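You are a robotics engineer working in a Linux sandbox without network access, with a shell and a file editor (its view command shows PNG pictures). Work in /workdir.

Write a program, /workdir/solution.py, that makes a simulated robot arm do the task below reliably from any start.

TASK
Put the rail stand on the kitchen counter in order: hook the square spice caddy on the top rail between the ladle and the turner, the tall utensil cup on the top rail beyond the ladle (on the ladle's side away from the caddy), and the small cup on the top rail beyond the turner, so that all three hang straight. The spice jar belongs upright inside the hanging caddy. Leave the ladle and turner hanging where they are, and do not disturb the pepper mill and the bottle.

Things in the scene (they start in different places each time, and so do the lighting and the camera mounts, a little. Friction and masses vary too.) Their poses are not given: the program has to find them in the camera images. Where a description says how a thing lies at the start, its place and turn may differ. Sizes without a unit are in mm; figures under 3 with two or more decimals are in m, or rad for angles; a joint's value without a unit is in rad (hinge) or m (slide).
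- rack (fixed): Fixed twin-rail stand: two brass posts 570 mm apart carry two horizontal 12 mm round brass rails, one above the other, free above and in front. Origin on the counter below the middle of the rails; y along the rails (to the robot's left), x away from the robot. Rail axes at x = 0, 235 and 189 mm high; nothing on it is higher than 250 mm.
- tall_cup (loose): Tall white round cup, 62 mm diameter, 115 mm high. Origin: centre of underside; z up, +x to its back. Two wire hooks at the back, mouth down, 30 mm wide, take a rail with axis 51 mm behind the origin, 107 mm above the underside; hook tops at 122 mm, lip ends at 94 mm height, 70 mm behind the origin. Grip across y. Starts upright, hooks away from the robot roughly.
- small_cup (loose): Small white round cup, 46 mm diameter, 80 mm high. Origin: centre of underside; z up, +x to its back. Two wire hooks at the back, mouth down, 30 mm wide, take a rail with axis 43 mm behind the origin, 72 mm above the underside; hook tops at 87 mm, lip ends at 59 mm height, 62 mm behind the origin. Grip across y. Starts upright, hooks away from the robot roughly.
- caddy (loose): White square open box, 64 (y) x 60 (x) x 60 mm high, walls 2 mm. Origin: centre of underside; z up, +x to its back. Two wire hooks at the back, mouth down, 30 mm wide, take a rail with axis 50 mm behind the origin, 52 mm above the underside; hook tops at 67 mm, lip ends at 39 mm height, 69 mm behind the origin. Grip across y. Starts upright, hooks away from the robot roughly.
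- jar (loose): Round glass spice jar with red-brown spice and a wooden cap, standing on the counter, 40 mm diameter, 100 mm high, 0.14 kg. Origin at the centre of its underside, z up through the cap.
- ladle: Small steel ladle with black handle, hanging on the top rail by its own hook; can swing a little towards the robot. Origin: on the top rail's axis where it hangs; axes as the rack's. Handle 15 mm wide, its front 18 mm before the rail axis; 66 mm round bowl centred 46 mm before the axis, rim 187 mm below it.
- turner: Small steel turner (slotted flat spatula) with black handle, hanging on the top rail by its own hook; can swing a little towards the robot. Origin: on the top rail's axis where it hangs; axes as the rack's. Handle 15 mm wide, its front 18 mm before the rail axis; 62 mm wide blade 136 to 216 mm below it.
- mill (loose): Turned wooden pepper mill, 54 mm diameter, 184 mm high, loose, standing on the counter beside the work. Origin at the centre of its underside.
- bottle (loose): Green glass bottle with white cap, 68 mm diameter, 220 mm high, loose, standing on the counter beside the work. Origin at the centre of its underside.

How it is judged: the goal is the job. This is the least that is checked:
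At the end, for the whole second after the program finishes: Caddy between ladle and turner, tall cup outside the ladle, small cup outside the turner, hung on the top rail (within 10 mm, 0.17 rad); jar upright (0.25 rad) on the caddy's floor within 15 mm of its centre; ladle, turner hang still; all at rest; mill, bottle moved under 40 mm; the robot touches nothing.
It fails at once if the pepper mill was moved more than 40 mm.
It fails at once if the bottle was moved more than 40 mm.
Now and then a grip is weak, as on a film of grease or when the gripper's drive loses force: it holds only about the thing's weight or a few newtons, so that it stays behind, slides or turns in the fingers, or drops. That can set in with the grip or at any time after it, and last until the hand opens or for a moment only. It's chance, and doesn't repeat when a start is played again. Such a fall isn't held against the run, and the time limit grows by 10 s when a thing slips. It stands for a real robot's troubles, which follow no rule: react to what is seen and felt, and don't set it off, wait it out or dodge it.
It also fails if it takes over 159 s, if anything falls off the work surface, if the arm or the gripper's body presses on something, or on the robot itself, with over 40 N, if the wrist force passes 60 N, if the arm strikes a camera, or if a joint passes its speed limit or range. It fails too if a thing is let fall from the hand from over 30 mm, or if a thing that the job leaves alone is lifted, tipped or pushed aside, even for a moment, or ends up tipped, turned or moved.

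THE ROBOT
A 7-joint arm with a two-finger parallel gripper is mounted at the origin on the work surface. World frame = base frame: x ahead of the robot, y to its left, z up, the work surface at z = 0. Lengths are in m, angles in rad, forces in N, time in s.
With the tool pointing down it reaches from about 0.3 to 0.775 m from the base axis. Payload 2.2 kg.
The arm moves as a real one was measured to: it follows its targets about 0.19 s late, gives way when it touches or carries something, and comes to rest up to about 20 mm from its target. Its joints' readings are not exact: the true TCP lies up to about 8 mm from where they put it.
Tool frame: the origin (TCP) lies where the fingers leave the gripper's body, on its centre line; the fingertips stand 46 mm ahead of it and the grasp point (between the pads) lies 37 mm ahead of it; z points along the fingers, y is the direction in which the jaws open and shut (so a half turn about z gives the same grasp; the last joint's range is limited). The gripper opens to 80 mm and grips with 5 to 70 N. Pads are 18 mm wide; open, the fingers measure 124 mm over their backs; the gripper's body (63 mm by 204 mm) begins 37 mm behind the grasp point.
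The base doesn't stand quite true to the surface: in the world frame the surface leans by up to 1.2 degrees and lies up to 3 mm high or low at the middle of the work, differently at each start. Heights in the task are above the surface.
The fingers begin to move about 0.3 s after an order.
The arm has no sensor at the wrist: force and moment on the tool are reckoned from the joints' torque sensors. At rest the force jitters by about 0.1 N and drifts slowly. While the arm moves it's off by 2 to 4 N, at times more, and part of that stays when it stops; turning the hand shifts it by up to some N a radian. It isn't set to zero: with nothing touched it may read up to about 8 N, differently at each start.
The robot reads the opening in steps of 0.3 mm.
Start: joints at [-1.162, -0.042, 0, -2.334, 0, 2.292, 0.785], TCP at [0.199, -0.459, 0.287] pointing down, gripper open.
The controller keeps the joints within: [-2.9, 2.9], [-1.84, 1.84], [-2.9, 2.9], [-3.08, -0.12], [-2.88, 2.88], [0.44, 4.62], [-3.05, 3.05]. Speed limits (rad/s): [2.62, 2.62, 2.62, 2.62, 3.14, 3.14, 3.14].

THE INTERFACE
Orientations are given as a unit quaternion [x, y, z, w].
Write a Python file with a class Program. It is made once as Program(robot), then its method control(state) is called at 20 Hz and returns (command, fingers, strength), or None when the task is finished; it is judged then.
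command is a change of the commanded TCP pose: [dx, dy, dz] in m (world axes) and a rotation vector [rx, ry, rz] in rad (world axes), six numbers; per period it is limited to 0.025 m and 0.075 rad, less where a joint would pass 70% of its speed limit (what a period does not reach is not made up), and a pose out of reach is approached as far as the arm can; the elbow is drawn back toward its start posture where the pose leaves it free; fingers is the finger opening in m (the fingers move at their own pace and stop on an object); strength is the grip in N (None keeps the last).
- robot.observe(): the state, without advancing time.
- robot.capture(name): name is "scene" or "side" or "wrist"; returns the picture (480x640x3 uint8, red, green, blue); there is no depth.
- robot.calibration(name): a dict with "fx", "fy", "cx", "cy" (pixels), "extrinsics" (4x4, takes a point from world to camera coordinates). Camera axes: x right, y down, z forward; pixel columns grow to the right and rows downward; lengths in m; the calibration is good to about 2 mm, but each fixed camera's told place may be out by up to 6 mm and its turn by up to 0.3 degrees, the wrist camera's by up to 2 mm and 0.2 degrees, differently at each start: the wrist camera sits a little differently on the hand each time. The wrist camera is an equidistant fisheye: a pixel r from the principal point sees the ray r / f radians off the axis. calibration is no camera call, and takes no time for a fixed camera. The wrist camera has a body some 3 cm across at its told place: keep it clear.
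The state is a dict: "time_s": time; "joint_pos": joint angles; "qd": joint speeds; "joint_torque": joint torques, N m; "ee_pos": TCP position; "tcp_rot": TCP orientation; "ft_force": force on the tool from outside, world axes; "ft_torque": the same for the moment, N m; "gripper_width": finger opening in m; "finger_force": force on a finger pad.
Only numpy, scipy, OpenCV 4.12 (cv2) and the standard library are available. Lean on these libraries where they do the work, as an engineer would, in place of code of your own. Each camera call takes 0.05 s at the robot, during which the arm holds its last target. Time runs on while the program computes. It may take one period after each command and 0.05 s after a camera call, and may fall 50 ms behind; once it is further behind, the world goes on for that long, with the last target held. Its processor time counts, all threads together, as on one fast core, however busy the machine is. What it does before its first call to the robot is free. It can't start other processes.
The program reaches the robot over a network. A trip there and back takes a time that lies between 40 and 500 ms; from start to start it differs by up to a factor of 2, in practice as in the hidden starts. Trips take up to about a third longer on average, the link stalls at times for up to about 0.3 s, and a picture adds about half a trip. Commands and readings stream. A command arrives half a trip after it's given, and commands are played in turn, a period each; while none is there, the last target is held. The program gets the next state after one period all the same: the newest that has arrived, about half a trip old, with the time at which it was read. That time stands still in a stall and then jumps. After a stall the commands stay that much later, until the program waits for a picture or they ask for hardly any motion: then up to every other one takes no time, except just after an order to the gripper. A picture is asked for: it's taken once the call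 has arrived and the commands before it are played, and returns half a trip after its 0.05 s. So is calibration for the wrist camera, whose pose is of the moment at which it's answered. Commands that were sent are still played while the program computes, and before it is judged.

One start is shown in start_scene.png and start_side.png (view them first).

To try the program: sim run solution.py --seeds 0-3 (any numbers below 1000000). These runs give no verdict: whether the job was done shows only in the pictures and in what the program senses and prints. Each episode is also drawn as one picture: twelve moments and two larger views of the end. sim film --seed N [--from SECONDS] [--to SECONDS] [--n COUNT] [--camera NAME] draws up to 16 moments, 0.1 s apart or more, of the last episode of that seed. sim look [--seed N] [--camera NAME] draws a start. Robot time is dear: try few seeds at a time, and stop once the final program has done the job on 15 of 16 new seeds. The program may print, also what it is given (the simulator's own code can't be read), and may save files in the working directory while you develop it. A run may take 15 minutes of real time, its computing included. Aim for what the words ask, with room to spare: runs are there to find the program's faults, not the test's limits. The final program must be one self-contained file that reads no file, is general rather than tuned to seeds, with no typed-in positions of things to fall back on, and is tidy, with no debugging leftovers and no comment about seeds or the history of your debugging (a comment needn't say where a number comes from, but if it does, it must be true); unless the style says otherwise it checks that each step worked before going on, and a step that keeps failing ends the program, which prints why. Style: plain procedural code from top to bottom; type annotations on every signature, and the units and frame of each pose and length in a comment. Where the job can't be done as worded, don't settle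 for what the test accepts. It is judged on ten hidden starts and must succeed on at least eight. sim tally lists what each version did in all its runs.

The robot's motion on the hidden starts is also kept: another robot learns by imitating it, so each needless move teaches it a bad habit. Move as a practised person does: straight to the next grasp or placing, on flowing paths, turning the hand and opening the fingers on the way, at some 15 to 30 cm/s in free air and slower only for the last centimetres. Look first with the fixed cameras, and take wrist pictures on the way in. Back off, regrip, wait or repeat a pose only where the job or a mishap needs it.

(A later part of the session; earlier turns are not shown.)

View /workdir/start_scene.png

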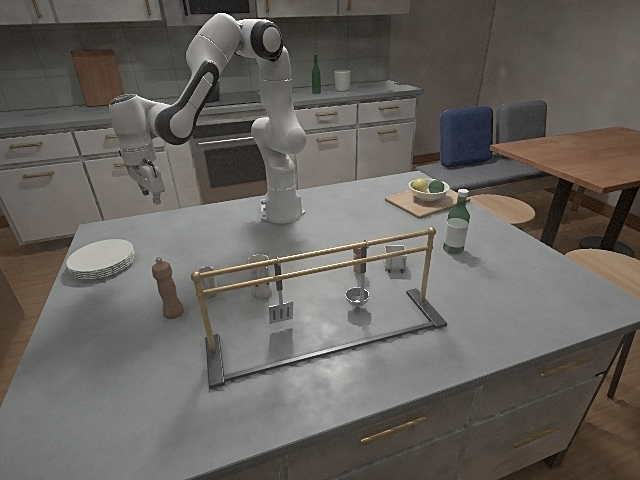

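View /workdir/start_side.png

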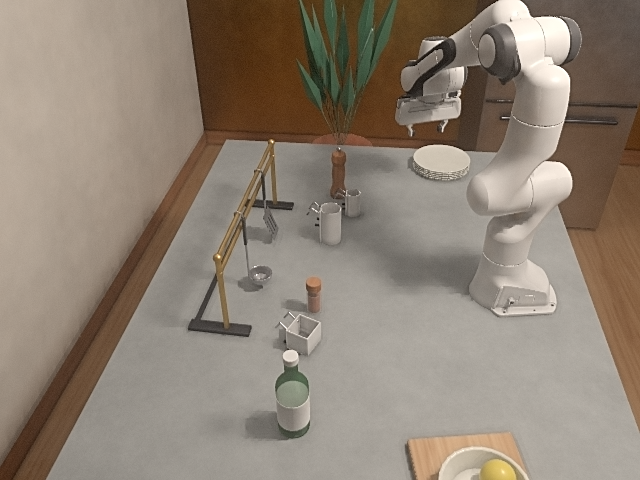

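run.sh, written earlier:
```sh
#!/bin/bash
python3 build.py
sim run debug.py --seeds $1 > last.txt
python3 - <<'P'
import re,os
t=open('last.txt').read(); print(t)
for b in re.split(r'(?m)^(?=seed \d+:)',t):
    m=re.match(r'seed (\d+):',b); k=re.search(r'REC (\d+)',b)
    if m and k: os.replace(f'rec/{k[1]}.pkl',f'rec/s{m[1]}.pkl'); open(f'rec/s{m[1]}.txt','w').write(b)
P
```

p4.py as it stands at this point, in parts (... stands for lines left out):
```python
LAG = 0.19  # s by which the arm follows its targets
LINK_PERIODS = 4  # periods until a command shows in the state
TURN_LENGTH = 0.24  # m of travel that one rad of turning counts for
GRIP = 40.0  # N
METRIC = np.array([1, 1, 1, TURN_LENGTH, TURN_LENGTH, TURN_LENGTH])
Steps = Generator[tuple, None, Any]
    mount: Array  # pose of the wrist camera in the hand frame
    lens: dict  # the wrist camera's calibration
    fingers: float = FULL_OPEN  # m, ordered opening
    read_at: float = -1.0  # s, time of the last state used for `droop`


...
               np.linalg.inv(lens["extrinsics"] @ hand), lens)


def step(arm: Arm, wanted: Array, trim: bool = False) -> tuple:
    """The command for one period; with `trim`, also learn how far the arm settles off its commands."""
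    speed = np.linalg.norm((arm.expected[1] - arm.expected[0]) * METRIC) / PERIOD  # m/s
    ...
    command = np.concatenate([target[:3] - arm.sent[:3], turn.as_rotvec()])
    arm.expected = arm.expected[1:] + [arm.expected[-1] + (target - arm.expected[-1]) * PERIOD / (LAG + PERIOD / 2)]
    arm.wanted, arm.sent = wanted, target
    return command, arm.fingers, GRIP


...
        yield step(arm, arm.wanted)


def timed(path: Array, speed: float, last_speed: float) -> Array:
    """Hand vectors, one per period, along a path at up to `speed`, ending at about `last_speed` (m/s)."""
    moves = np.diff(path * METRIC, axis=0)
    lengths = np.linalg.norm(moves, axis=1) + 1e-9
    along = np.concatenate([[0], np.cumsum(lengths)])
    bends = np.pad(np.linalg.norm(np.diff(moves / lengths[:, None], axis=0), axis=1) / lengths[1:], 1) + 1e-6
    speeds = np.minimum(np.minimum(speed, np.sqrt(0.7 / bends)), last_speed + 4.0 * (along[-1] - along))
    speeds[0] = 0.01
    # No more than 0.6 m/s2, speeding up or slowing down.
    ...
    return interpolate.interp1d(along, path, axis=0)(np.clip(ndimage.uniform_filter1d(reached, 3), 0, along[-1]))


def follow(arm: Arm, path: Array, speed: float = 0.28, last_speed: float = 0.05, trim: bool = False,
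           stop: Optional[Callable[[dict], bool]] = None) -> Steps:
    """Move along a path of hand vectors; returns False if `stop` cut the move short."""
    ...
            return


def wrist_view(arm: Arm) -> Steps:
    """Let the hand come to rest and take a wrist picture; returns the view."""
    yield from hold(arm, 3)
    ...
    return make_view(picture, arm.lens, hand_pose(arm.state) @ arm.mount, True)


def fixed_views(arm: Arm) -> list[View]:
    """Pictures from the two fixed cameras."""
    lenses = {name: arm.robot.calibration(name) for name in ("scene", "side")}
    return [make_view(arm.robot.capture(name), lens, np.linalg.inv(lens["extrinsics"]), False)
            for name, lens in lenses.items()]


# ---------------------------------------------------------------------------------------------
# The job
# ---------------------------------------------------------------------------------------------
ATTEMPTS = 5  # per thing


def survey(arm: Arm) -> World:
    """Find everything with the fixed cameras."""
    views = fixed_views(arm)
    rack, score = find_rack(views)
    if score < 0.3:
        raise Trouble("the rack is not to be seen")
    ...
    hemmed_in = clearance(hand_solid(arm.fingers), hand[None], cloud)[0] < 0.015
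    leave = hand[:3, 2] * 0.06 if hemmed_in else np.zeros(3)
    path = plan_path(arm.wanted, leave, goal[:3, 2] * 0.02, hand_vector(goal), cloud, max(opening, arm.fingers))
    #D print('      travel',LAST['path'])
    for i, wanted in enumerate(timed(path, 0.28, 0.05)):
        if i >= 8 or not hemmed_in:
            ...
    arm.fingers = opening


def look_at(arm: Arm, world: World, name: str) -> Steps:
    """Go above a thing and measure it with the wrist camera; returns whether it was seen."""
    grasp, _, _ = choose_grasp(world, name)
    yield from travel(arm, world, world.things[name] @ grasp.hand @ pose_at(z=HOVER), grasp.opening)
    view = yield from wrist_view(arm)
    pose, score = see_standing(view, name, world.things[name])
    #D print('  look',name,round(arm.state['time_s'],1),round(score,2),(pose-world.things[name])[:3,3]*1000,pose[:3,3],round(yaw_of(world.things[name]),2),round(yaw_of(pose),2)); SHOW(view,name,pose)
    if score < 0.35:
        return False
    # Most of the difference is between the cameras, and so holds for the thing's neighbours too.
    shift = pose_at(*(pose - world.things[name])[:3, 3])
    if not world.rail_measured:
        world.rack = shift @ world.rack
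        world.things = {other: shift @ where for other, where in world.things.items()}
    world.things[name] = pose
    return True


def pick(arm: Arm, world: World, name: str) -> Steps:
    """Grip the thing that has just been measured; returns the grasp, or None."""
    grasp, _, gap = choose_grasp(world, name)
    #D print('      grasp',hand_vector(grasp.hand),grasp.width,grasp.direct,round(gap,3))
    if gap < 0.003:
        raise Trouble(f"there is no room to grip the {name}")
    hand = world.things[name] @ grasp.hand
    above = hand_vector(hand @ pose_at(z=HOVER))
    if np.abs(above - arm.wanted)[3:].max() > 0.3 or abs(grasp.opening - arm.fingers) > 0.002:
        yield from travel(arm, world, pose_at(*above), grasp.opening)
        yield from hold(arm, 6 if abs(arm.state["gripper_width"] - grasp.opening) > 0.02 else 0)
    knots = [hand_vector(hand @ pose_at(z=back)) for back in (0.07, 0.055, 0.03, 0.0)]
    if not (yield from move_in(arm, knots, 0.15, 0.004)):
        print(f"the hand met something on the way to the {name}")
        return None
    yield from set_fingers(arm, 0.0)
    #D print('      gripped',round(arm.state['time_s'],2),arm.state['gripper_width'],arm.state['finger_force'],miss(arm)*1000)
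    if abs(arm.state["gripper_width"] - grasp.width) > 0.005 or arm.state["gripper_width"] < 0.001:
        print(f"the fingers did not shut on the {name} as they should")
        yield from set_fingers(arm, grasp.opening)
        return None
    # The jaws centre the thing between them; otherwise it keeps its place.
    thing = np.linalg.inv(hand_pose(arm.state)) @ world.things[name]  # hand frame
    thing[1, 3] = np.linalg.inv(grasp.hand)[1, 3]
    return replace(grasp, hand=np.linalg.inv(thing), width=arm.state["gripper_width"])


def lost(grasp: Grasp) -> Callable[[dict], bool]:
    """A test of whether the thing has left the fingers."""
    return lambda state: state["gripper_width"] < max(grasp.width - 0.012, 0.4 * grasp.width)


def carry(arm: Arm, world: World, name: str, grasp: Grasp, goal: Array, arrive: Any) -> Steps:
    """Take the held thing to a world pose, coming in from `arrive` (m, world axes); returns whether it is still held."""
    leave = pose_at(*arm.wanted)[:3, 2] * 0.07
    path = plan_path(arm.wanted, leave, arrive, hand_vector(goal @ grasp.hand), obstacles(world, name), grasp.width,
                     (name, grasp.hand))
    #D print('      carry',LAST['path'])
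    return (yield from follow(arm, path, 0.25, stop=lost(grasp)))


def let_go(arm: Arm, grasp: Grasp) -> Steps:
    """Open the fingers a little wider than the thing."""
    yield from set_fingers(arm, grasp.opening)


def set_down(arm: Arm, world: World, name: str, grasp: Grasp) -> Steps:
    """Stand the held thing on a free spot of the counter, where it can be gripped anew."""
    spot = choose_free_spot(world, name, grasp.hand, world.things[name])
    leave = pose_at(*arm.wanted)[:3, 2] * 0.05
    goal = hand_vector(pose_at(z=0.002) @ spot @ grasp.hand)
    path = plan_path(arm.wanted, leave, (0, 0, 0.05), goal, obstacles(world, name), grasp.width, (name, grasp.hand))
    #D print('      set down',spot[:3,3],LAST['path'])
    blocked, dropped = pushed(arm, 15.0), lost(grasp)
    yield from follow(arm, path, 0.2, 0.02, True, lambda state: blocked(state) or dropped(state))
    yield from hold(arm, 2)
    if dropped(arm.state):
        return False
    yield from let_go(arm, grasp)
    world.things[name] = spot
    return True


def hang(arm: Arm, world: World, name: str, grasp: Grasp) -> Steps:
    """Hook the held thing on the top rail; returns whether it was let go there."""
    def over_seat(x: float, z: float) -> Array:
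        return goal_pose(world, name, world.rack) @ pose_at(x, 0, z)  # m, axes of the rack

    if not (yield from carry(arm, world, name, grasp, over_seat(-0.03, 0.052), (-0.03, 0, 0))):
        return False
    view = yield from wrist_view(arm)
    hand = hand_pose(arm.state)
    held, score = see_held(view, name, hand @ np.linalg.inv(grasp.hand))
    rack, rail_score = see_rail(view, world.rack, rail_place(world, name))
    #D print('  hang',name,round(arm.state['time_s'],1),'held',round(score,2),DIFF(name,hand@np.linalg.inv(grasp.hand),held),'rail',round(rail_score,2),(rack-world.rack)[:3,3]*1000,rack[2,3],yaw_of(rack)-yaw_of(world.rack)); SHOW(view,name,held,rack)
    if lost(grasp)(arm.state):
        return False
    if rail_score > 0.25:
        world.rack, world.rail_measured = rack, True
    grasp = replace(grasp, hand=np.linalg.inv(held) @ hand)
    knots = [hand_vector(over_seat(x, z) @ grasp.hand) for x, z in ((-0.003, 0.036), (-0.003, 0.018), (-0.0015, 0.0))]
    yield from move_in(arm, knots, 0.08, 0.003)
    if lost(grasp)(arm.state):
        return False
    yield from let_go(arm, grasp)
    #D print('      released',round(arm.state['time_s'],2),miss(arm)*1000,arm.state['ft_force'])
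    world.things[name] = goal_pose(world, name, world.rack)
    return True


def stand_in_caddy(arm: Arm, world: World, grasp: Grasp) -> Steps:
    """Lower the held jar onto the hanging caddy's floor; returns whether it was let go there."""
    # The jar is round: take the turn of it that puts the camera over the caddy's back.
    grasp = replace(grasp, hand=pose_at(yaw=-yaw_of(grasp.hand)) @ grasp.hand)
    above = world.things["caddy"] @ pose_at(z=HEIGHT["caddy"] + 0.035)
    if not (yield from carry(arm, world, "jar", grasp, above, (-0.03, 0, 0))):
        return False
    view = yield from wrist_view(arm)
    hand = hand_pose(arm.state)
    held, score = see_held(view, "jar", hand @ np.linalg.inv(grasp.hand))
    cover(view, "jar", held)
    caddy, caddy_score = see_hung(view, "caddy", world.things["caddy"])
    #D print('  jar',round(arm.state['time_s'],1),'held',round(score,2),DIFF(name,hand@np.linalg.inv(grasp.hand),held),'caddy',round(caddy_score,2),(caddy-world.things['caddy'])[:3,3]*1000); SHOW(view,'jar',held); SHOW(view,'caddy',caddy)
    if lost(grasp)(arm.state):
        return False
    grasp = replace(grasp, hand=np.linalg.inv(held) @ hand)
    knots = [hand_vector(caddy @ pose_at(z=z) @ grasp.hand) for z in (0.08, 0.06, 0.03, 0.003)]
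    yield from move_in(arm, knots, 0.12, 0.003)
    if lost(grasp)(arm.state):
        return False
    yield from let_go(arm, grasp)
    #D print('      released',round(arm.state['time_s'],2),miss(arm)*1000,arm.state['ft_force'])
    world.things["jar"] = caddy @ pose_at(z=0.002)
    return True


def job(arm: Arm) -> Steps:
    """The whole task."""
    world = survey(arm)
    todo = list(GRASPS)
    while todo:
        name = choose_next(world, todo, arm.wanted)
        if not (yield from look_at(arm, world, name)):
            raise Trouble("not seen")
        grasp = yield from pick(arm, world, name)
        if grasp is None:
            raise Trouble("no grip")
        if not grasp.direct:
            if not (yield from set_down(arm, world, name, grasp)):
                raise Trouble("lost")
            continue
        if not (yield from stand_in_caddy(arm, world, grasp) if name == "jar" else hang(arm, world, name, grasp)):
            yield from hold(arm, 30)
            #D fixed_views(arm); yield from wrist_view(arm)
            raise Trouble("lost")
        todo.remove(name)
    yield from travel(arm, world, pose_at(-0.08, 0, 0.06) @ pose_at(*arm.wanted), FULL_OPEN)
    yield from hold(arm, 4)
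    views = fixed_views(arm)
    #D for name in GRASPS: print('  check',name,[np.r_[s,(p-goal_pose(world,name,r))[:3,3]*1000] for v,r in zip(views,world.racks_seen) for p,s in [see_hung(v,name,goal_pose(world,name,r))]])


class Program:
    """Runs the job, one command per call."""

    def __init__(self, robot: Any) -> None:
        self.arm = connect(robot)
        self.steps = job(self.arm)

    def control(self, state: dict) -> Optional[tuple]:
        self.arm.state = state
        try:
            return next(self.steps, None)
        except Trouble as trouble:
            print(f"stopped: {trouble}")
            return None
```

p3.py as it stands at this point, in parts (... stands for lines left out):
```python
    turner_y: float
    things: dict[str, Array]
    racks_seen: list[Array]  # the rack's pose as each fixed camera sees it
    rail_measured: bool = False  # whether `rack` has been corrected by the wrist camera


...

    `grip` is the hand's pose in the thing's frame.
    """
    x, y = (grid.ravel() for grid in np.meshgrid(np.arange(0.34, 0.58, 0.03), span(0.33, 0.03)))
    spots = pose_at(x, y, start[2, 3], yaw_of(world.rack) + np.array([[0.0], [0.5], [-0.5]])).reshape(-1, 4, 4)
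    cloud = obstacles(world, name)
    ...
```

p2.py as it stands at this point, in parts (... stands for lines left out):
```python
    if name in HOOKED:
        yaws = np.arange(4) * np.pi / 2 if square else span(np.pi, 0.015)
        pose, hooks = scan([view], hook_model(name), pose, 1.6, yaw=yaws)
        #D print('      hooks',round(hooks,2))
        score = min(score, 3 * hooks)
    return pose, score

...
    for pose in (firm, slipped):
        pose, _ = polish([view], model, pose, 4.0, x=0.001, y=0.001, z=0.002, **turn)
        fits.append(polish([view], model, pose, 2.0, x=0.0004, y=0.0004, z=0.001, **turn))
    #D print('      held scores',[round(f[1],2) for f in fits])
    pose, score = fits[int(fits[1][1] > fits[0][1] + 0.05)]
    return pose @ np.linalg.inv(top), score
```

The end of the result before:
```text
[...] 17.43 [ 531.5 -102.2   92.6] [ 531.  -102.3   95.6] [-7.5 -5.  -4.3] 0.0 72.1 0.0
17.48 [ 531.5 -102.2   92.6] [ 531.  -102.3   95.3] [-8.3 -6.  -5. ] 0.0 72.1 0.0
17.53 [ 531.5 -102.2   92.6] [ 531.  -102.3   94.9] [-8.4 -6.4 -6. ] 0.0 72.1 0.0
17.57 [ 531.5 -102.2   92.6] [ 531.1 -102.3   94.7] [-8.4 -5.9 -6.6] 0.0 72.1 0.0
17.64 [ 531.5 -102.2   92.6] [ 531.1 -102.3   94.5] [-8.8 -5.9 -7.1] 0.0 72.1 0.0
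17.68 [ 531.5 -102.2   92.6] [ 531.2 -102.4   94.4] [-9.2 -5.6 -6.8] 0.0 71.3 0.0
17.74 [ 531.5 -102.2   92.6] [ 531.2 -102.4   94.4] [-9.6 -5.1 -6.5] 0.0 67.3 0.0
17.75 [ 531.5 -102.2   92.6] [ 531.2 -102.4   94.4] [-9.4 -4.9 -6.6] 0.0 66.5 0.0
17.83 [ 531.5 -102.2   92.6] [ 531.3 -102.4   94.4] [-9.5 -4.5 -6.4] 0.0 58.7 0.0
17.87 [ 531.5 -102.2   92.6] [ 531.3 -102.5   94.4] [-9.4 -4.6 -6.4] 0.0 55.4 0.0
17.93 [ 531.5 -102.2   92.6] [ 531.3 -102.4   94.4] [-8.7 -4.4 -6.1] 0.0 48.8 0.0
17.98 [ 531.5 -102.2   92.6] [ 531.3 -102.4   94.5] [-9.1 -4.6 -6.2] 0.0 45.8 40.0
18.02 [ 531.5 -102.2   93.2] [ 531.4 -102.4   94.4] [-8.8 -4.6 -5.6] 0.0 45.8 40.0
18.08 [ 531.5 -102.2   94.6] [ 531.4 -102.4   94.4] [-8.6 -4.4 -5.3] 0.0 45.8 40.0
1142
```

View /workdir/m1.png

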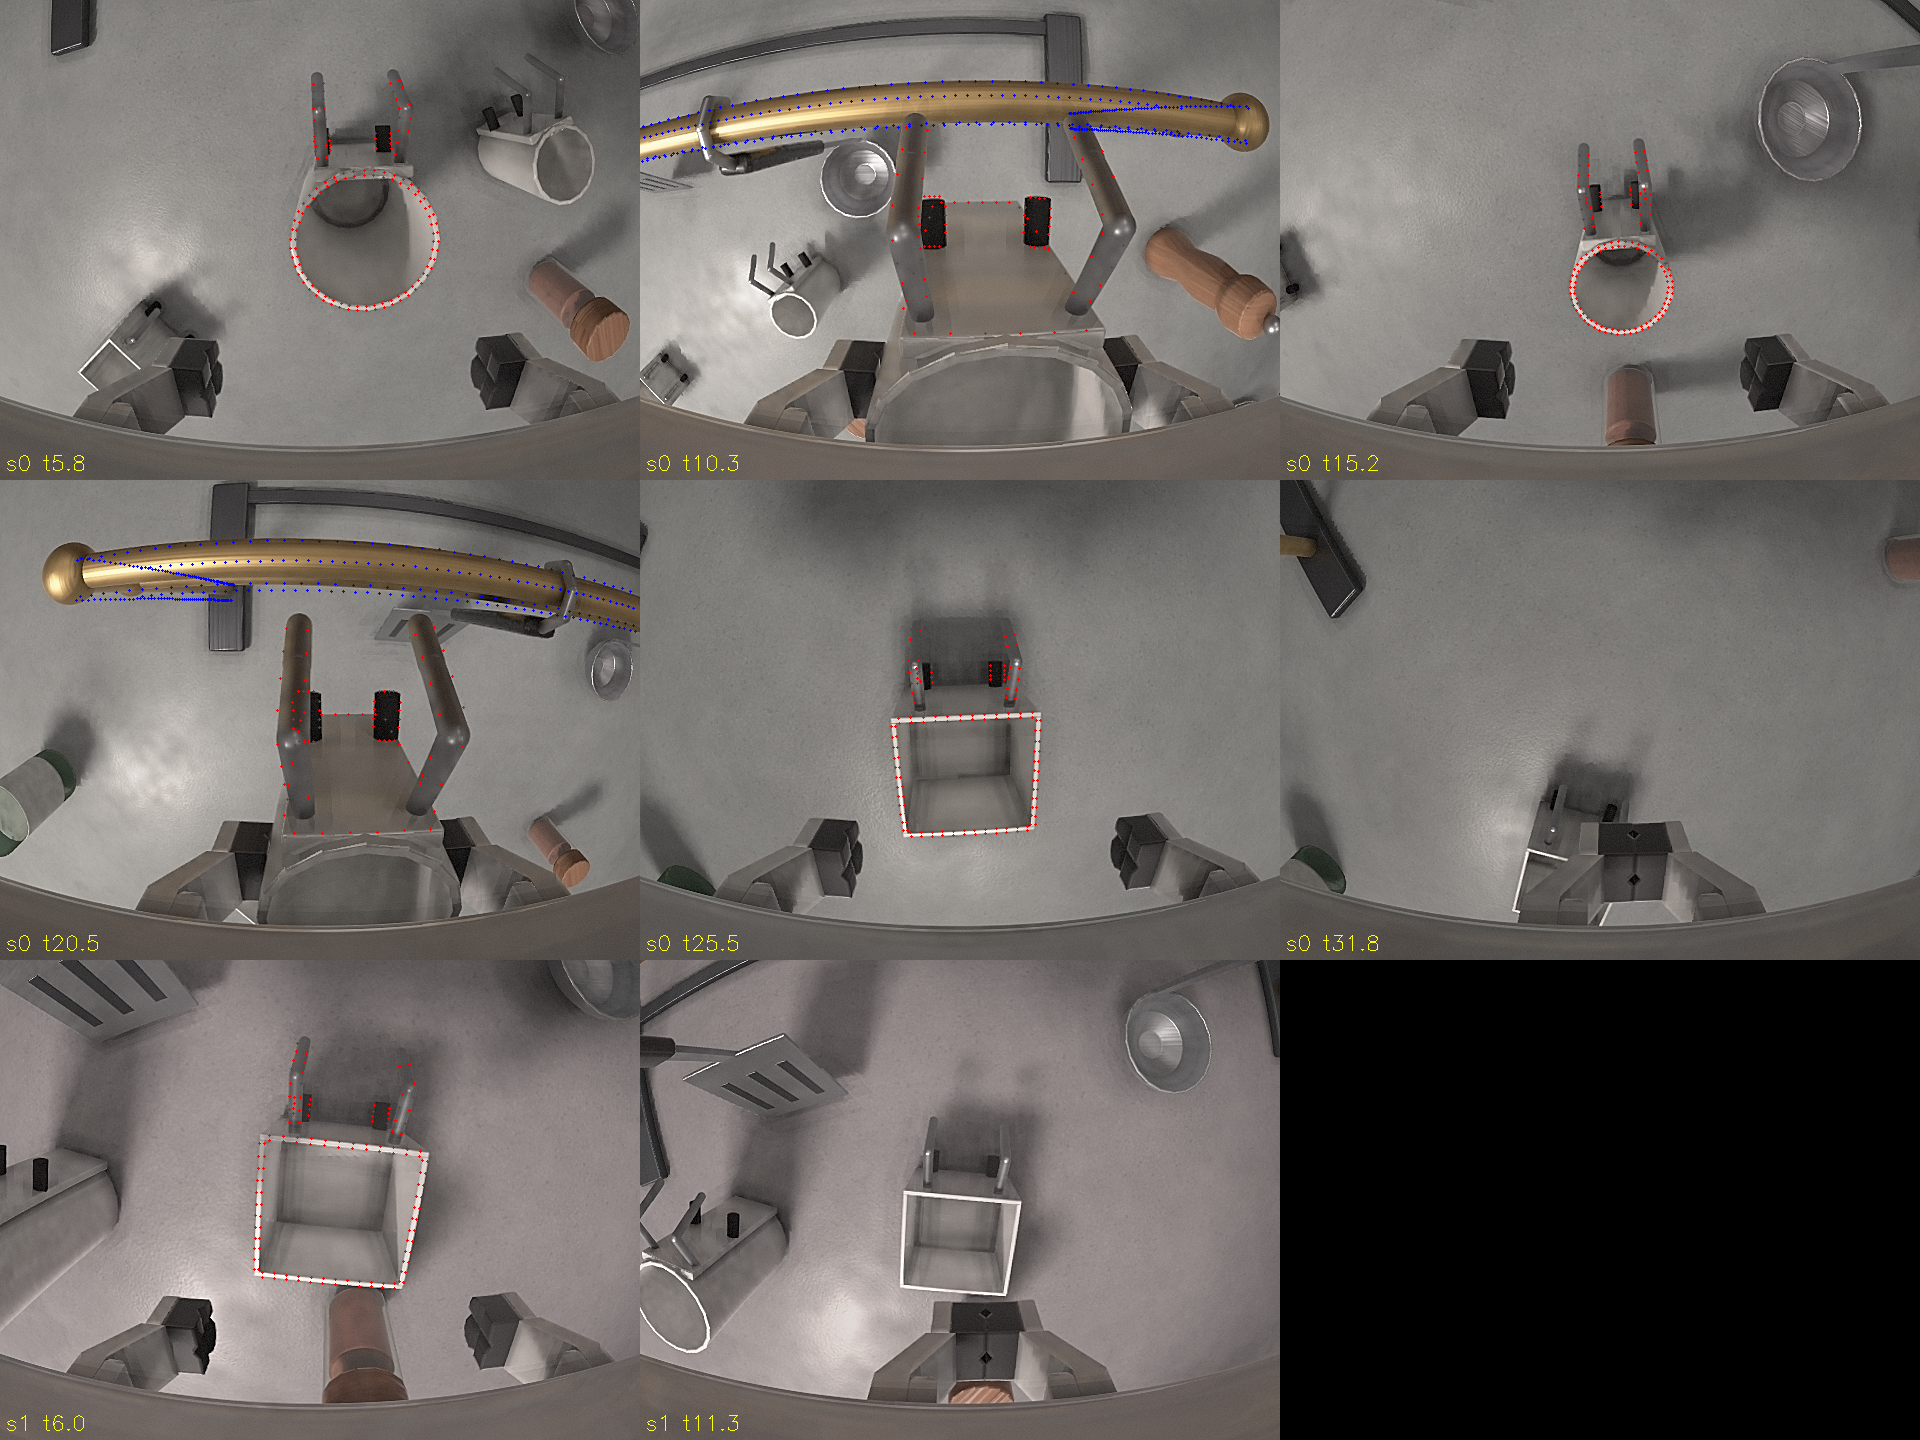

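```bash
cd /workdir; python3 - <<'E'
s=open('p4.py').read()
def rep(a,b):
    global s
    assert a in s,a
    s=s.replace(a,b)
rep('GRIP = 40.0  # N','GRIP, HARD_GRIP = 40.0, 70.0  # N')
rep('''    read_at: float''','''    strength: float = GRIP  # N, ordered grip
    read_at: float''')
rep('''    return command, arm.fingers, GRIP''','''    if arm.fingers > 0:
        arm.strength = GRIP
    elif arm.holding and weak(arm.state):
        arm.strength = HARD_GRIP
    return command, arm.fingers, arm.strength''')
rep('''    read_at: float''','''    holding: bool = False
    read_at: float''')
rep('''def step(arm''','''def weak(state: dict) -> bool:
    """Whether shut fingers press much less than they should."""
    return state["finger_force"] < 0.7 * GRIP


def step(arm''')
rep('''def timed(path: Array, speed: float, last_speed: float) -> Array:
    """Hand vectors, one per period, along a path at up to `speed`, ending at about `last_speed` (m/s)."""''','''def timed(path: Array, speed: float, last_speed: float, creep: float = 0.0) -> Array:
    """Hand vectors, one per period, along a path: at up to `speed`, its last `creep` m at `last_speed` (m/s)."""''')
rep('''    speeds = np.minimum(np.minimum(speed, np.sqrt(0.7 / bends)), last_speed + 4.0 * (along[-1] - along))''','''    speeds = np.minimum(np.minimum(speed, np.sqrt(0.7 / bends)), last_speed + 4 * np.maximum(0, along[-1] - along - creep))''')
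a=s.index('def follow(');b=s.index('def wrist_view')
s=s[:a]+'''def follow(arm: Arm, targets: Array, stop: Callable[[dict], bool], trim: bool = False) -> Steps:
    """Play hand vectors, one per period; returns how many were left when `stop` cut the move short."""
    for i, wanted in enumerate(targets):
        if stop(arm.state):
            return len(targets) - i
        yield step(arm, wanted, trim)
    return 0


def halt(arm: Arm) -> None:
    """Give up the part of a move that the lagging arm has not made yet."""
    arm.wanted = arm.expected[-1] + arm.droop


def move_in(arm: Arm, targets: Array, limit: float, stop: Callable[[dict], bool] = lambda state: False) -> Steps:
    """Play hand vectors toward a contact, and stop if the force on the hand changes by `limit` (N).

    Returns from the last target to where the hand got: m, world axes.
    """
    before = arm.state["ft_force"]

    def stopped(state: dict) -> bool:
        return np.linalg.norm(state["ft_force"] - before) > limit or stop(state)

    def arrived(state: dict) -> bool:
        miss = state["ee_pos"] - targets[-1, :3]
        return np.hypot(*miss[:2]) < 0.005 and abs(miss[2]) < 0.006

    if not (yield from follow(arm, targets, stopped, True)):
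        yield from follow(arm, np.tile(targets[-1], (16, 1)), lambda state: stopped(state) or arrived(state), True)
    if stopped(arm.state):
        arm.wanted = hand_vector(hand_pose(arm.state))
    #D print('      in',round(arm.state['time_s'],2),'miss',(arm.state["ee_pos"] - targets[-1, :3])*1000,'dF',arm.state['ft_force']-before)
    return arm.state["ee_pos"] - targets[-1, :3]


def shut_fingers(arm: Arm) -> Steps:
    """Shut the fingers and wait until they press on something or meet."""
    arm.fingers = 0.0
    for _ in range(40):
        before = arm.state
        yield step(arm, arm.wanted)
        still = abs(arm.state["gripper_width"] - before["gripper_width"]) < 0.0005
        if arm.state["gripper_width"] < 0.001 or (still and min(arm.state["finger_force"], before["finger_force"]) > 2):
            return


def open_fingers(arm: Arm, opening: float) -> Steps:
    """Order an opening (m) and wait until the fingers have let go."""
    arm.fingers, arm.holding = opening, False
    free = min(arm.state["gripper_width"] + 0.004, opening - 0.002)  # m
    yield from follow(arm, np.tile(arm.wanted, (40, 1)), lambda state: state["gripper_width"] > free)


'''+s[b:]
rep('''def fixed_views(arm: Arm) -> list[View]:
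    """Pictures from the two fixed cameras."""
    lenses = {name: arm.robot.calibration(name) for name in ("scene", "side")}
    return [make_view(arm.robot.capture(name), lens, np.linalg.inv(lens["extrinsics"]), False)
            for name, lens in lenses.items()]
''','''def fixed_view(arm: Arm, camera: str) -> View:
    """A picture from a fixed camera."""
    lens = arm.robot.calibration(camera)
    return make_view(arm.robot.capture(camera), lens, np.linalg.inv(lens["extrinsics"]), False)
''')
rep('''    views = fixed_views(arm)
    rack,''','''    views = [fixed_view(arm, camera) for camera in FIXED_CAMERAS]
    rack,''')
rep('''ATTEMPTS = 5  # per thing''','''FIXED_CAMERAS = ("scene", "side")
ATTEMPTS = 6  # per thing''')
a=s.index('def look_at');b=s.index('class Program')
s=s[:a]+'''def look_at(arm: Arm, world: World, name: str) -> Steps:
    """Go above a thing and measure it with the wrist camera; returns whether it was seen standing there."""
    grasp, _, _ = choose_grasp(world, name)
    yield from travel(arm, world, world.things[name] @ grasp.hand @ pose_at(z=HOVER), grasp.opening)
    view = yield from wrist_view(arm)
    pose, score = see_standing(view, name, world.things[name])
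    #D print('  look',name,round(arm.state['time_s'],1),round(score,2),(pose-world.things[name])[:3,3]*1000,(pose[:3,3]*1000).round(),round(yaw_of(world.things[name]),2),round(yaw_of(pose),2)); SHOW(view,name,pose)
    if score < 0.4:
        return False
    if not world.aligned:
        # Most of the first difference is between the cameras, and so holds for everything else too.
        shift = pose_at(*(pose - world.things[name])[:3, 3])
        world.rack = shift @ world.rack
        world.things = {other: shift @ where for other, where in world.things.items()}
        world.aligned = True
    world.things[name] = pose
    return True


def search(arm: Arm, world: World, name: str) -> Steps:
    """Look all over the counter for a thing that is not where it was thought to be."""
    print(f"looking for the {name}")
    world.things.pop(name)
    yield from travel(arm, world, pose_at(*arm.wanted[:2] * 0.42 / np.hypot(*arm.wanted[:2]), 0.33), FULL_OPEN)
    view = yield from wrist_view(arm)
    views = [fixed_view(arm, camera) for camera in FIXED_CAMERAS]
    for view, rack in zip(views, world.racks_seen):
        cover_rack(view, rack)
        for other, pose in world.things.items():
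            cover(view, other, rack @ np.linalg.inv(world.rack) @ pose)
    score, _, pose = find_standing(views, name, world.rack, list(world.things.values()))
    #D print('  search',name,score,pose[:3,3])
    if score < 0.2:
        raise Trouble(f"the {name} is nowhere to be seen standing")
    world.things[name] = pose


def reach_for(arm: Arm, world: World, name: str) -> Steps:
    """Put the open fingers round the thing that has just been measured; returns the grasp, or None."""
    grasp, _, gap = choose_grasp(world, name)
    #D if grasp.cost or gap<.02: print('      grasp',hand_vector(grasp.hand),grasp.width,grasp.direct,round(gap,3))
    if gap < 0.003:
        raise Trouble(f"there is no room to grip the {name}")
    hand = world.things[name] @ grasp.hand
    above = hand_vector(hand @ pose_at(z=HOVER))
    if np.abs(above - arm.wanted)[3:].max() > 0.3 or abs(grasp.opening - arm.state["gripper_width"]) > 0.003:
        yield from travel(arm, world, pose_at(*above), grasp.opening)
        yield from follow(arm, np.tile(above, (30, 1)), lambda state: abs(state["gripper_width"] - grasp.opening) < 0.01)
    knots = [arm.wanted] + [hand_vector(hand @ pose_at(z=back)) for back in (0.07, 0.055, 0.03, 0.0)]
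    miss = yield from move_in(arm, timed(curve(knots), 0.15, 0.03), 12.0)
    if np.linalg.norm(miss) > 0.01:
        print(f"the hand met something on the way to the {name}")
        return None
    return grasp


def grip(arm: Arm, world: World, name: str, grasp: Grasp) -> Steps:
    """Shut the fingers on a thing; returns the grasp as it came out, or None."""
    yield from shut_fingers(arm)
    width = arm.state["gripper_width"]
    #D print('      gripped',round(arm.state['time_s'],2),round(width,4),round(arm.state['finger_force']),(arm.state['ee_pos']-arm.wanted[:3])*1000)
    if abs(width - grasp.width) > 0.005 or width < 0.001:
        print(f"the fingers did not shut on the {name} as they should")
        yield from open_fingers(arm, grasp.opening)
        return None
    arm.holding = True
    # The jaws centre the thing between them; otherwise it keeps its place.
    thing = np.linalg.inv(hand_pose(arm.state)) @ world.things[name]  # hand frame
    thing[1, 3] = np.linalg.inv(grasp.hand)[1, 3]
    return replace(grasp, hand=np.linalg.inv(thing), width=width)


def lost(grasp: Grasp, state: dict) -> bool:
    """Whether the thing has left the fingers."""
    return state["gripper_width"] < max(grasp.width - 0.008, 0.5 * grasp.width)


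def carry(arm: Arm, world: World, name: str, grasp: Grasp, goal: Array, arrive: Any) -> Steps:
    """Take the held thing to a world pose, coming in from `arrive` (m, world axes); returns whether it got there.

    A grip that weakens stops the move, unless the goal is nearer than the counter.
    """
    leave = pose_at(*arm.wanted)[:3, 2] * 0.07
    path = plan_path(arm.wanted, leave, arrive, hand_vector(goal @ grasp.hand), obstacles(world, name), grasp.width,
                     (name, grasp.hand))
    #D if LAST['path'][1]<20: print('      carry',LAST['path'])

    def failing(state: dict) -> bool:
        return lost(grasp, state) or (weak(state) and np.linalg.norm(arm.wanted[:3] - path[-1, :3]) > 0.06)

    if (yield from follow(arm, timed(path, 0.25, 0.05), failing)):
        halt(arm)
        return False
    return True


def set_down(arm: Arm, world: World, name: str, grasp: Grasp, spot: Array, leave: Any = (0, 0, 0)) -> Steps:
    """Stand the held thing at a world pose on the counter, setting off along `leave` (m, world axes).

    It may have slid down in the fingers, so the last centimetres are felt for. Returns whether it was let go there.
    """
    goal = hand_vector(spot @ grasp.hand)
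    drop = np.clip(arm.wanted[2] + leave[2] - goal[2], 0.0, 0.05)  # m
    path = plan_path(arm.wanted, leave, (0, 0, drop), goal, obstacles(world, name), grasp.width, (name, grasp.hand))
    #D print('      set down',round(arm.state['time_s'],2),spot[:3,3],LAST['path'],arm.state['finger_force'])
    miss = yield from move_in(arm, timed(path, 0.25, 0.05, 0.025), 12.0, lambda state: lost(grasp, state))
    if lost(grasp, arm.state):
        return False
    if miss[2] > 0.045:
        raise Trouble(f"something is in the way of setting the {name} down")
    yield from open_fingers(arm, grasp.opening)
    world.things[name] = spot
    return True


def hang(arm: Arm, world: World, name: str, grasp: Grasp) -> Steps:
    """Hook the held thing on the top rail; returns whether it was let go there."""
    def over_seat(x: float, z: float) -> Array:
        return goal_pose(world, name, world.rack) @ pose_at(x, 0, z)  # m, axes of the rack

    if not (yield from carry(arm, world, name, grasp, over_seat(-0.025, 0.052), (-0.03, 0, 0))):
        return False
    for _ in range(3):
        view = yield from wrist_view(arm)
        hand = hand_pose(arm.state)
        held, score = see_held(view, name, hand @ np.linalg.inv(grasp.hand))
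        rack, rail_score = see_rail(view, world.rack, rail_place(world, name))
        #D print('  hang',name,round(arm.state['time_s'],1),'held',round(score,2),DIFF(name,hand@np.linalg.inv(grasp.hand),held),'rail',round(rail_score,2),(rack-world.rack)[:3,3]*1000,round(rack[2,3]*1000,1),'y',round(rail_place(world,name),2),'ff',round(arm.state['finger_force'])); SHOW(view,name,held,rack)
        if lost(grasp, arm.state) or score < 0.3 or rail_score < 0.25:
            return False
        world.rack, grasp.hand = rack, np.linalg.inv(held) @ hand
        knots = [arm.wanted] + [hand_vector(over_seat(x, z) @ grasp.hand)
                                for x, z in ((-0.002, 0.038), (-0.002, 0.018), (-0.001, -0.001))]
        miss = yield from move_in(arm, timed(curve(knots), 0.09, 0.03), 9.0)
        if miss[2] < 0.013 or lost(grasp, arm.state):
            yield from open_fingers(arm, grasp.opening)
            world.things[name] = goal_pose(world, name, world.rack)
            return True
        print(f"the hooks of the {name} did not go over the rail")
        back = [arm.wanted, arm.wanted + (0, 0, 0.015, 0, 0, 0), hand_vector(over_seat(-0.025, 0.052) @ grasp.hand)]
        yield from follow(arm, timed(curve(back), 0.1, 0.05), lambda state: lost(grasp, state))
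    return False


def stand_in_caddy(arm: Arm, world: World, grasp: Grasp) -> Steps:
    """Lower the held jar onto the hanging caddy's floor; returns whether it was let go there."""
    # The jar is round: count it as turned so that the camera comes over the caddy's back.
    turn = pose_at(yaw=yaw_of(grasp.hand))
    world.things["jar"], grasp.hand = world.things["jar"] @ turn, turn.T @ grasp.hand
    above = pose_at(z=HEIGHT["caddy"] + 0.035)  # caddy's frame
    if not (yield from carry(arm, world, "jar", grasp, world.things["caddy"] @ above, (-0.03, 0, 0))):
        return False
    for _ in range(3):
        view = yield from wrist_view(arm)
        hand = hand_pose(arm.state)
        held, score = see_held(view, "jar", hand @ np.linalg.inv(grasp.hand))
        cover(view, "jar", held)
        caddy, caddy_score = see_hung(view, "caddy", world.things["caddy"])
        #D print('  jar',round(arm.state['time_s'],1),'held',round(score,2),DIFF('jar',hand@np.linalg.inv(grasp.hand),held),'caddy',round(caddy_score,2),(caddy-world.things['caddy'])[:3,3]*1000,'ff',round(arm.state['finger_force'])); SHOW(view,'jar',held); SHOW(view,'caddy',caddy)
        if lost(grasp, arm.state) or score < 0.2 or caddy_score < 0.15:
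            return False
        world.things["caddy"], grasp.hand = caddy, np.linalg.inv(held) @ hand
        knots = [arm.wanted] + [hand_vector(caddy @ pose_at(z=z) @ grasp.hand) for z in (0.08, 0.06, 0.03, 0.002)]
        miss = yield from move_in(arm, timed(curve(knots), 0.12, 0.03), 9.0)
        if miss[2] < 0.025 or lost(grasp, arm.state):
            yield from open_fingers(arm, grasp.opening)
            world.things["jar"] = caddy @ pose_at(z=0.002)
            return True
        print("the jar did not go into the caddy")
        back = [arm.wanted, hand_vector(caddy @ above @ grasp.hand)]
        yield from follow(arm, timed(curve(back), 0.1, 0.05), lambda state: lost(grasp, state))
    return False


def deliver(arm: Arm, world: World, name: str) -> Steps:
    """Pick up the thing that has just been measured and take it to its place; returns whether it was let go there."""
    planned = yield from reach_for(arm, world, name)
    for _ in range(3):
        grasp = planned and (yield from grip(arm, world, name, planned))
        if grasp is None:
            return False
        start = arm.wanted
        if not grasp.direct:
            spot = choose_free_spot(world, name, grasp.hand, world.things[name])
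            if (yield from set_down(arm, world, name, grasp, spot, pose_at(*start)[:3, 2] * 0.04)):
                return False
        elif (yield from stand_in_caddy(arm, world, grasp) if name == "jar" else hang(arm, world, name, grasp)):
            return True
        if not lost(grasp, arm.state):
            print(f"the grip on the {name} is not to be trusted: setting it down")
            rise = np.linalg.norm(arm.wanted[:3] - start[:3])  # m
            here = pose_at(*arm.wanted) @ np.linalg.inv(grasp.hand)
            below = pose_at(*here[:2, 3], world.things[name][2, 3], yaw_of(here))
            spot = world.things[name] if rise < 0.09 else choose_free_spot(world, name, grasp.hand, below)
            if (yield from set_down(arm, world, name, grasp, spot)):
                if rise < 0.025:
                    continue
                return False
        print(f"the {name} slipped out of the fingers")
        #D print('      at',round(arm.state['time_s'],2),arm.state['ee_pos'],start[:3])
        arm.fingers, arm.holding = grasp.opening, False
        if np.linalg.norm(arm.state["ee_pos"][:2] - start[:2]) > 0.04:
            yield from search(arm, world, name)
        return False
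    return False


def in_place(arm: Arm, world: World, names: list[str]) -> list[str]:
    """Those of the named things that the camera facing the rails sees in their places."""
    view = fixed_view(arm, FIXED_CAMERAS[0])
    scores = [see_hung(view, name, goal_pose(world, name, world.racks_seen[0]))[1] for name in names]
    #D print('  check',names,np.array(scores))
    return [name for name, score in zip(names, scores) if score > 0.17]


def still_there(arm: Arm, world: World, name: str) -> Steps:
    """Look from close by whether a thing is in its place."""
    goal = world.things[name]
    yield from travel(arm, world, goal @ pose_at(z=HEIGHT[name] + 0.1), FULL_OPEN)
    view = yield from wrist_view(arm)
    pose, score = see_hung(view, name, goal)
    #D print('  still there',name,score,(pose-goal)[:3,3]*1000); SHOW(view,name,pose)
    return score > 0.35


def job(arm: Arm) -> Steps:
    """The whole task."""
    world = survey(arm)
    todo, unchecked = list(GRASPS), []
    attempts = dict.fromkeys(todo, 0)
    name = None
    while todo or unchecked:
        if todo:
            name = name if name in todo else choose_next(world, todo, arm.wanted)
            attempts[name] += 1
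            if attempts[name] > ATTEMPTS:
                raise Trouble(f"the {name} is not in its place after {ATTEMPTS} attempts")
            seen = yield from look_at(arm, world, name)
        else:
            yield from travel(arm, world, pose_at(-0.06, 0, 0.07) @ pose_at(*arm.wanted), arm.fingers)
            unchecked = list(GRASPS)

        # While the arm stands anyway, see that what was let go has stayed in its place.
        confirmed = in_place(arm, world, unchecked) if unchecked else []
        doubtful, unchecked = [other for other in unchecked if other not in confirmed], []
        for other in doubtful:
            if not (yield from still_there(arm, world, other)):
                print(f"the {other} is not in its place")
                yield from search(arm, world, other)
                todo.append(other)
        if doubtful or not todo:
            name = None
        elif not seen:
            yield from search(arm, world, name)
        elif (yield from deliver(arm, world, name)):
            todo.remove(name)
            unchecked.append(name)
    print("all three hang on the rail, and the jar stands in the caddy")


'''+s[b:]
open('p4.py','w').write(s)
s=open('p3.py').read()
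rep("rail_measured: bool = False  # whether `rack` has been corrected by the wrist camera","aligned: bool = False  # whether the poses have been shifted to agree with the wrist camera")
a=s.index('    x, y = (grid.ravel()');b=s.index('def curve')
s=s[:a]+'''    x, y = (grid.ravel() for grid in np.meshgrid(start[0, 3] + span(0.21, 0.03), start[1, 3] + span(0.21, 0.03)))
    yaws = np.array([[yaw_of(start)], [yaw_of(world.rack)]])
    spots = pose_at(x, y, start[2, 3], yaws).reshape(-1, 4, 4)
    ways = (np.hypot(x - start[0, 3], y - start[1, 3]) + 0.05 * np.abs(np.sin((yaws - yaw_of(start)) / 2))).ravel()  # m
    cloud = obstacles(world, name)
    best, least = start, np.inf
    for i in np.argsort(ways):
        if ways[i] >= least:
            break
        spot, hands = spots[i], spots[i] @ np.array([grip, GRASPS[name][0].hand])
        in_front = apply(np.linalg.inv(world.rack), spot[:3, 3])[0] < -0.1
        if in_front and 0.34 < np.hypot(*spot[:2, 3]) < 0.62 and all(reachable(hand) for hand in hands):
            gap = min(clearance(hand_solid(FULL_OPEN), np.vstack([hands, hands @ pose_at(z=HOVER)]), cloud).min(),
                      clearance(thing_solid(name), spot[None], cloud)[0])
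            cost = ways[i] + 20 * max(0.0, 0.028 - gap)
            if cost < least:
                best, least = spot, cost
    return best


'''+s[b:]
open('p3.py','w').write(s)
s=open('p2.py').read()
rep("        #D print('      hooks',round(hooks,2))\n","        #D if hooks<.4: print('      hooks',round(hooks,2))\n")
rep("#D print('      held scores'","#D if abs(fits[0][1]-fits[1][1])>.03: print('      held scores'")
open('p2.py','w').write(s)
s=open('p4.py').read()
rep("#D print('      travel',","#D if LAST['path'][2]>4 or LAST['path'][1]<3: print('      travel',")
open('p4.py','w').write(s)
E
./run.sh 0-3
```

```text
seed 0: ran (47.2 s, 3.14 s of it while the program computed)
  peaks (forces smoothed over 0.04 s; joint_speed as a share of its limit): {'wrist_N': 8.54, 'joint_speed': 0.4}
  printed:
      look tall_cup 6.6 0.72 [ 11.35 -12.7    0.01] [516.  18.   4.] -0.12 -0.06
          in 7.79 miss [-3.77 -0.58  2.93] dF [ 1.34  1.21 -0.78]
          gripped 8.59 0.0622 40 [ 0.58  0.01 -1.09]
      hang tall_cup 11.2 held 0.7 [0.4 0.9 2.2 2.4 3.5] rail 0.61 [-6.51  0.57  1.79] 5.2 y -0.18 ff 40
          in 12.34 miss [-0.83  3.56  5.63] dF [1.97 1.64 5.21]
      look small_cup 15.3 0.79 [-0.14 -2.01 -0.17] [ 534. -103.    2.] 0.3 0.38
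      check ['tall_cup'] [0.31]
          in 16.72 miss [-2.72  0.67  3.82] dF [-1.25  1.18 -2.7 ]
          gripped 17.56 0.0458 40 [-0.44  0.27  1.24]
    the grip on the small_cup is not to be trusted: setting it down
          set down 17.73 [ 0.53 -0.1   0.  ] [  3.  42. -12.] 17.14100187382428
          in 17.97 miss [-0.01  0.8   0.21] dF [ 0.31  0.44 -0.24]
          gripped 19.48 0.0445 40 [ 0.62 -0.65  0.77]
          held scores [0.43, 0.67]
      hang small_cup 21.9 held 0.67 [ -1.1  -1.2   0.  343.   -9.4] rail 0.56 [10.16 -0.8  -2.82] 2.4 y 0.2 ff 40
          in 23.81 miss [-1.27 -3.57  4.32] dF [-2.97  1.69  7.15]
      look caddy 27.2 0.97 [0.26 7.98 0.63] [403. 215.   8.] -1.01 -0.97
      check ['small_cup'] [0.41]
          in 28.76 miss [-3.99 -2.67 -0.29] dF [0.17 1.48 1.47]
          gripped 29.7 0.0638 40 [-1.57 -0.97  0.53]
      hang caddy 33.0 held 0.69 [-1.2 -0.8 -0.4 -9.7 13.1] rail 0.56 [-5.36  0.42  7.59] 10.0 y 0.01 ff 40
          in 34.0 miss [-2.05  0.7   4.26] dF [ 5.5  -0.63 -0.79]
      look jar 37.1 0.76 [-3.74  1.42 -3.17] [ 421. -142.   -1.] 0.0 0.0
      check ['caddy'] [0.37]
          in 38.6 miss [-1.95  0.78  4.4 ] dF [-1.2  -0.13 -2.63]
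          gripped 39.45 0.0385 40 [-0.11  0.24  0.51]
      jar 42.2 held 0.48 [-2.3 -1.  -2.7  0.   0. ] caddy 0.55 [-0.42 -1.14 -4.19] ff 40
          in 43.47 miss [ 1.77 -0.72  5.21] dF [ 0.16 -0.54  2.16]
      check ['tall_cup', 'small_cup', 'caddy', 'jar'] [0.35 0.39 0.28 0.52]
    all three hang on the rail, and the jar stands in the caddy
    REC 1652480
seed 1: ran (50.26 s, 3.36 s of it while the program computed)
  peaks (forces smoothed over 0.04 s; joint_speed as a share of its limit): {'wrist_N': 5.71, 'joint_speed': 0.6}
  printed:
      look caddy 6.7 0.93 [10.28 -0.49  8.13] [514.   7.   2.] -0.08 -0.18
          in 7.87 miss [-4.43 -0.74  3.65] dF [-0.26 -2.18 -2.15]
          gripped 8.62 0.0638 40 [ 0.37 -0.57 -1.35]
      hang caddy 10.7 held 0.67 [-1.4  1.3  0.1  2.4 12.3] rail 0.58 [-4.94 -0.46  1.69] 2.1 y -0.01 ff 40
          in 11.81 miss [-1.59  0.08  5.59] dF [ 0.37 -0.93  2.08]
      look jar 14.5 0.6 [-6.11  4.52 -1.04] [428.   2.  -0.] 0.0 0.0
      check ['caddy'] [0.39]
          in 15.86 miss [-3.95  0.    3.4 ] dF [-0.63 -0.3   0.33]
          gripped 16.69 0.0387 40 [-1.12  0.25  1.36]
      jar 19.3 held 0.37 [-1.8  0.6  4.5 -0.   0. ] caddy 0.53 [ 0.15 -1.81 -0.24] ff 40
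          in 20.64 miss [1.3  2.55 5.5 ] dF [-0.78 -1.09  1.05]
      look tall_cup 23.7 0.94 [-0.55  2.74 -2.69] [519. 175.   1.] -0.36 -0.36
      check ['jar'] [0.27]
          in 25.02 miss [-1.16 -1.5   3.65] dF [ 0.47 -0.42  0.54]
          gripped 25.77 0.0622 40 [-0.86 -1.12  0.16]
      hang tall_cup 29.0 held 0.67 [-0.8  1.3  1.8 15.5 11.3] rail 0.61 [-5.12 -0.56 -0.58] 1.5 y -0.2 ff 40
          in 30.13 miss [-1.31  1.86  4.76] dF [ 1.15 -0.44  2.19]
      look small_cup 33.3 0.88 [-6.09 -4.4  -0.93] [ 471. -387.    1.] 0.48 0.55
      check ['tall_cup'] [0.44]
          grasp [-0.02  0.01  0.1   5.89 -0.5   0.  ] 0.046 False 0.021
          in 34.77 miss [-1.03  4.03  1.66] dF [-0.16 -0.63 -2.34]
          gripped 35.62 0.045 39 [ 1.97 -0.86  3.43]
          set down 35.62 [ 0.44 -0.39  0.  ] [81. 21.  0.] 39.376343644889005
          in 37.58 miss [-3.41  3.29  1.36] dF [ 1.91 -0.76 -1.05]
      look small_cup 40.1 0.91 [-3.4   1.71  0.75] [ 438. -386.    2.] 0.11 0.09
          in 41.11 miss [-3.63  1.08  3.94] dF [-0.05 -0.48 -0.85]
          gripped 41.96 0.0458 40 [-1.03 -1.04  0.71]
      hang small_cup 45.5 held 0.63 [ 2.1  0.6  2.5 37.4 30.2] rail 0.58 [ 8.6   0.94 10.52] 12.0 y 0.19 ff 40
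          in 46.67 miss [-3.55 -2.92  5.16] dF [0.33 1.03 1.29]
      check ['tall_cup', 'small_cup', 'caddy', 'jar'] [0.37 0.39 0.24 0.5 ]
    all three hang on the rail, and the jar stands in the caddy
    REC 1869541
seed 2: ran (44.66 s, 3.2 s of it while the program computed)
  peaks (forces smoothed over 0.04 s; joint_speed as a share of its limit): {'wrist_N': 10.7, 'joint_speed': 0.37}
  printed:
      look small_cup 5.2 0.78 [-12.38 -20.2   -1.5 ] [ 386. -350.   -6.] -0.72 -0.66
          in 6.37 miss [-2.84  3.63  5.19] dF [-0.88  0.01 -1.41]
          gripped 7.17 0.0458 40 [ 0.7   0.6  -0.46]
          held scores [0.62, 0.49]
      hang small_cup 10.5 held 0.62 [-1.9 -0.7 -0.3 17.5 -7.7] rail 0.62 [10.85 -0.82 -3.61] -4.7 y 0.19 ff 40
          in 11.78 miss [-0.66 -2.35  7.08] dF [-2.23  0.68 14.1 ]
      look caddy 14.6 0.66 [ 9.43 12.17  5.13] [533. 231.   4.] 0.09 0.11
      check ['small_cup'] [0.39]
          in 15.93 miss [-3.37 -2.41  4.56] dF [-0.93  0.52  0.3 ]
          gripped 16.62 0.0638 40 [ 0.73 -0.23  1.29]
      hang caddy 19.8 held 0.72 [ -3.4  -0.6  -1.1   1.5 -21.6] rail 0.46 [-5.07  0.33 13.93] 9.3 y 0.0 ff 40
          in 20.78 miss [-3.48  1.73  2.49] dF [ 0.25  0.62 -1.46]
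      look jar 23.9 0.64 [ 5.64 13.06  0.56] [471. 145.  -2.] 0.0 0.0
      check ['caddy'] [0.39]
          in 25.29 miss [-2.79 -2.73  5.96] dF [-0.51  0.23 -3.93]
          gripped 26.18 0.0385 40 [ 0.93 -0.9   1.57]
      jar 29.2 held 0.64 [-0.9 -0.7  0.6  0.   0. ] caddy 0.4 [ 3.26 -3.18  5.96] ff 40
          in 30.42 miss [2.42 0.3  4.37] dF [0.06 2.1  0.23]
      look tall_cup 33.5 0.86 [5.62 2.81 0.92] [493. -93.  -2.] 0.9 0.89
      check ['jar'] [0.44]
          grasp [-0.01  0.    0.13  6.28 -0.25  0.  ] 0.062 True 0.032
          in 35.5 miss [-4.31  1.42  0.95] dF [ 1.03 -0.93  1.43]
          gripped 36.29 0.0622 40 [-0.87 -0.47  3.65]
      hang tall_cup 39.1 held 0.59 [ 1.6 -0.1  2.5 -4.3  0.1] rail 0.44 [ -2.15   0.13 -19.44] -10.2 y -0.19 ff 40
          in 41.16 miss [-0.28  1.82  9.98] dF [-4.98  3.31  7.43]
      check ['tall_cup', 'small_cup', 'caddy', 'jar'] [0.33 0.35 0.25 0.38]
    all three hang on the rail, and the jar stands in the caddy
    REC 1481030
seed 3: ran (45.45 s, 3.21 s of it while the program computed)
  peaks (forces smoothed over 0.04 s; joint_speed as a share of its limit): {'wrist_N': 14.57, 'joint_speed': 0.33}
  printed:
      look tall_cup 4.7 0.76 [-2.38 -5.15 -2.63] [ 342. -343.   -8.] -0.78 -0.7
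          in 5.88 miss [-2.85  3.1   3.73] dF [ 0.66 -1.02 -3.18]
          gripped 6.63 0.0622 40 [-1.56  2.46 -0.5 ]
      hang tall_cup 9.3 held 0.67 [ 1.  -1.6  2.8 45.3 -8.6] rail 0.43 [ 4.51  0.1  -8.27] -12.3 y -0.19 ff 40
          in 10.43 miss [-1.49  0.86 15.36] dF [-9.63  6.82 14.77]
    the hooks of the tall_cup did not go over the rail
      hang tall_cup 11.5 held 0.65 [  0.2   0.6   0.6 -16.5  14.9] rail 0.56 [-3.79 -0.13 13.4 ] 1.1 y -0.19 ff 40
          in 13.3 miss [0.2  1.84 5.95] dF [1.53 0.57 3.23]
      look caddy 16.4 0.92 [6.65 0.98 4.22] [ 552. -191.    2.] -0.89 -0.84
      check ['tall_cup'] [0.26]
          grasp [-0.01 -0.03  0.08  0.   -0.3   0.  ] 0.003 True 0.026
          in 18.35 miss [-4.23  2.54  0.27] dF [2.61 0.3  0.34]
          gripped 19.06 0.0018 40 [-0.68  0.11  3.16]
      hang caddy 21.9 held 0.56 [ -1.6   1.   -0.7 -35.2   0.3] rail 0.63 [ 7.08  0.24 -2.48] -1.4 y -0.0 ff 40
          in 23.16 miss [-0.48  0.78  6.84] dF [-7.22  0.56  8.1 ]
      look small_cup 26.1 0.82 [ 6.22  4.34 -1.24] [446. 102.  -5.] 0.6 0.72
      check ['caddy'] [0.38]
          in 27.62 miss [-3.76 -2.44  0.56] dF [-0.24 -1.07 -1.39]
          gripped 28.48 0.0458 40 [ 0.   -1.    2.28]
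      hang small_cup 30.8 held 0.49 [  1.4  -1.5   1.6  46.2 -11.2] rail 0.65 [3.49 0.14 3.47] 2.1 y 0.19 ff 40
          in 31.98 miss [-1.01 -0.66  4.81] dF [4.71 0.94 0.47]
      look jar 34.9 0.64 [5.86 9.6  1.04] [374. 340.  -6.] 0.0 0.0
      check ['small_cup'] [0.41]
          in 36.46 miss [-2.9  -3.76  0.23] dF [-0.93  2.28  1.01]
          gripped 37.31 0.0387 40 [-0.13 -0.82  2.6 ]
      jar 40.7 held 0.44 [-0.3 -0.2 -0.1 -0.   0. ] caddy 0.57 [-1.78 -2.6   4.88] ff 40
          in 41.88 miss [1.26 0.96 5.25] dF [ 0.81 -0.02  0.28]
      check ['tall_cup', 'small_cup', 'caddy', 'jar'] [0.28 0.43 0.29 0.44]
    all three hang on the rail, and the jar stands in the caddy
    REC 1539372
seed 0 drawn, picture: /workdir/pics/film_34_0.png
seed 1 drawn, picture: /workdir/pics/film_34_1.png
seed 2 drawn, picture: /workdir/pics/film_34_2.png
seed 3 drawn, picture: /workdir/pics/film_34_3.png
4 run
```

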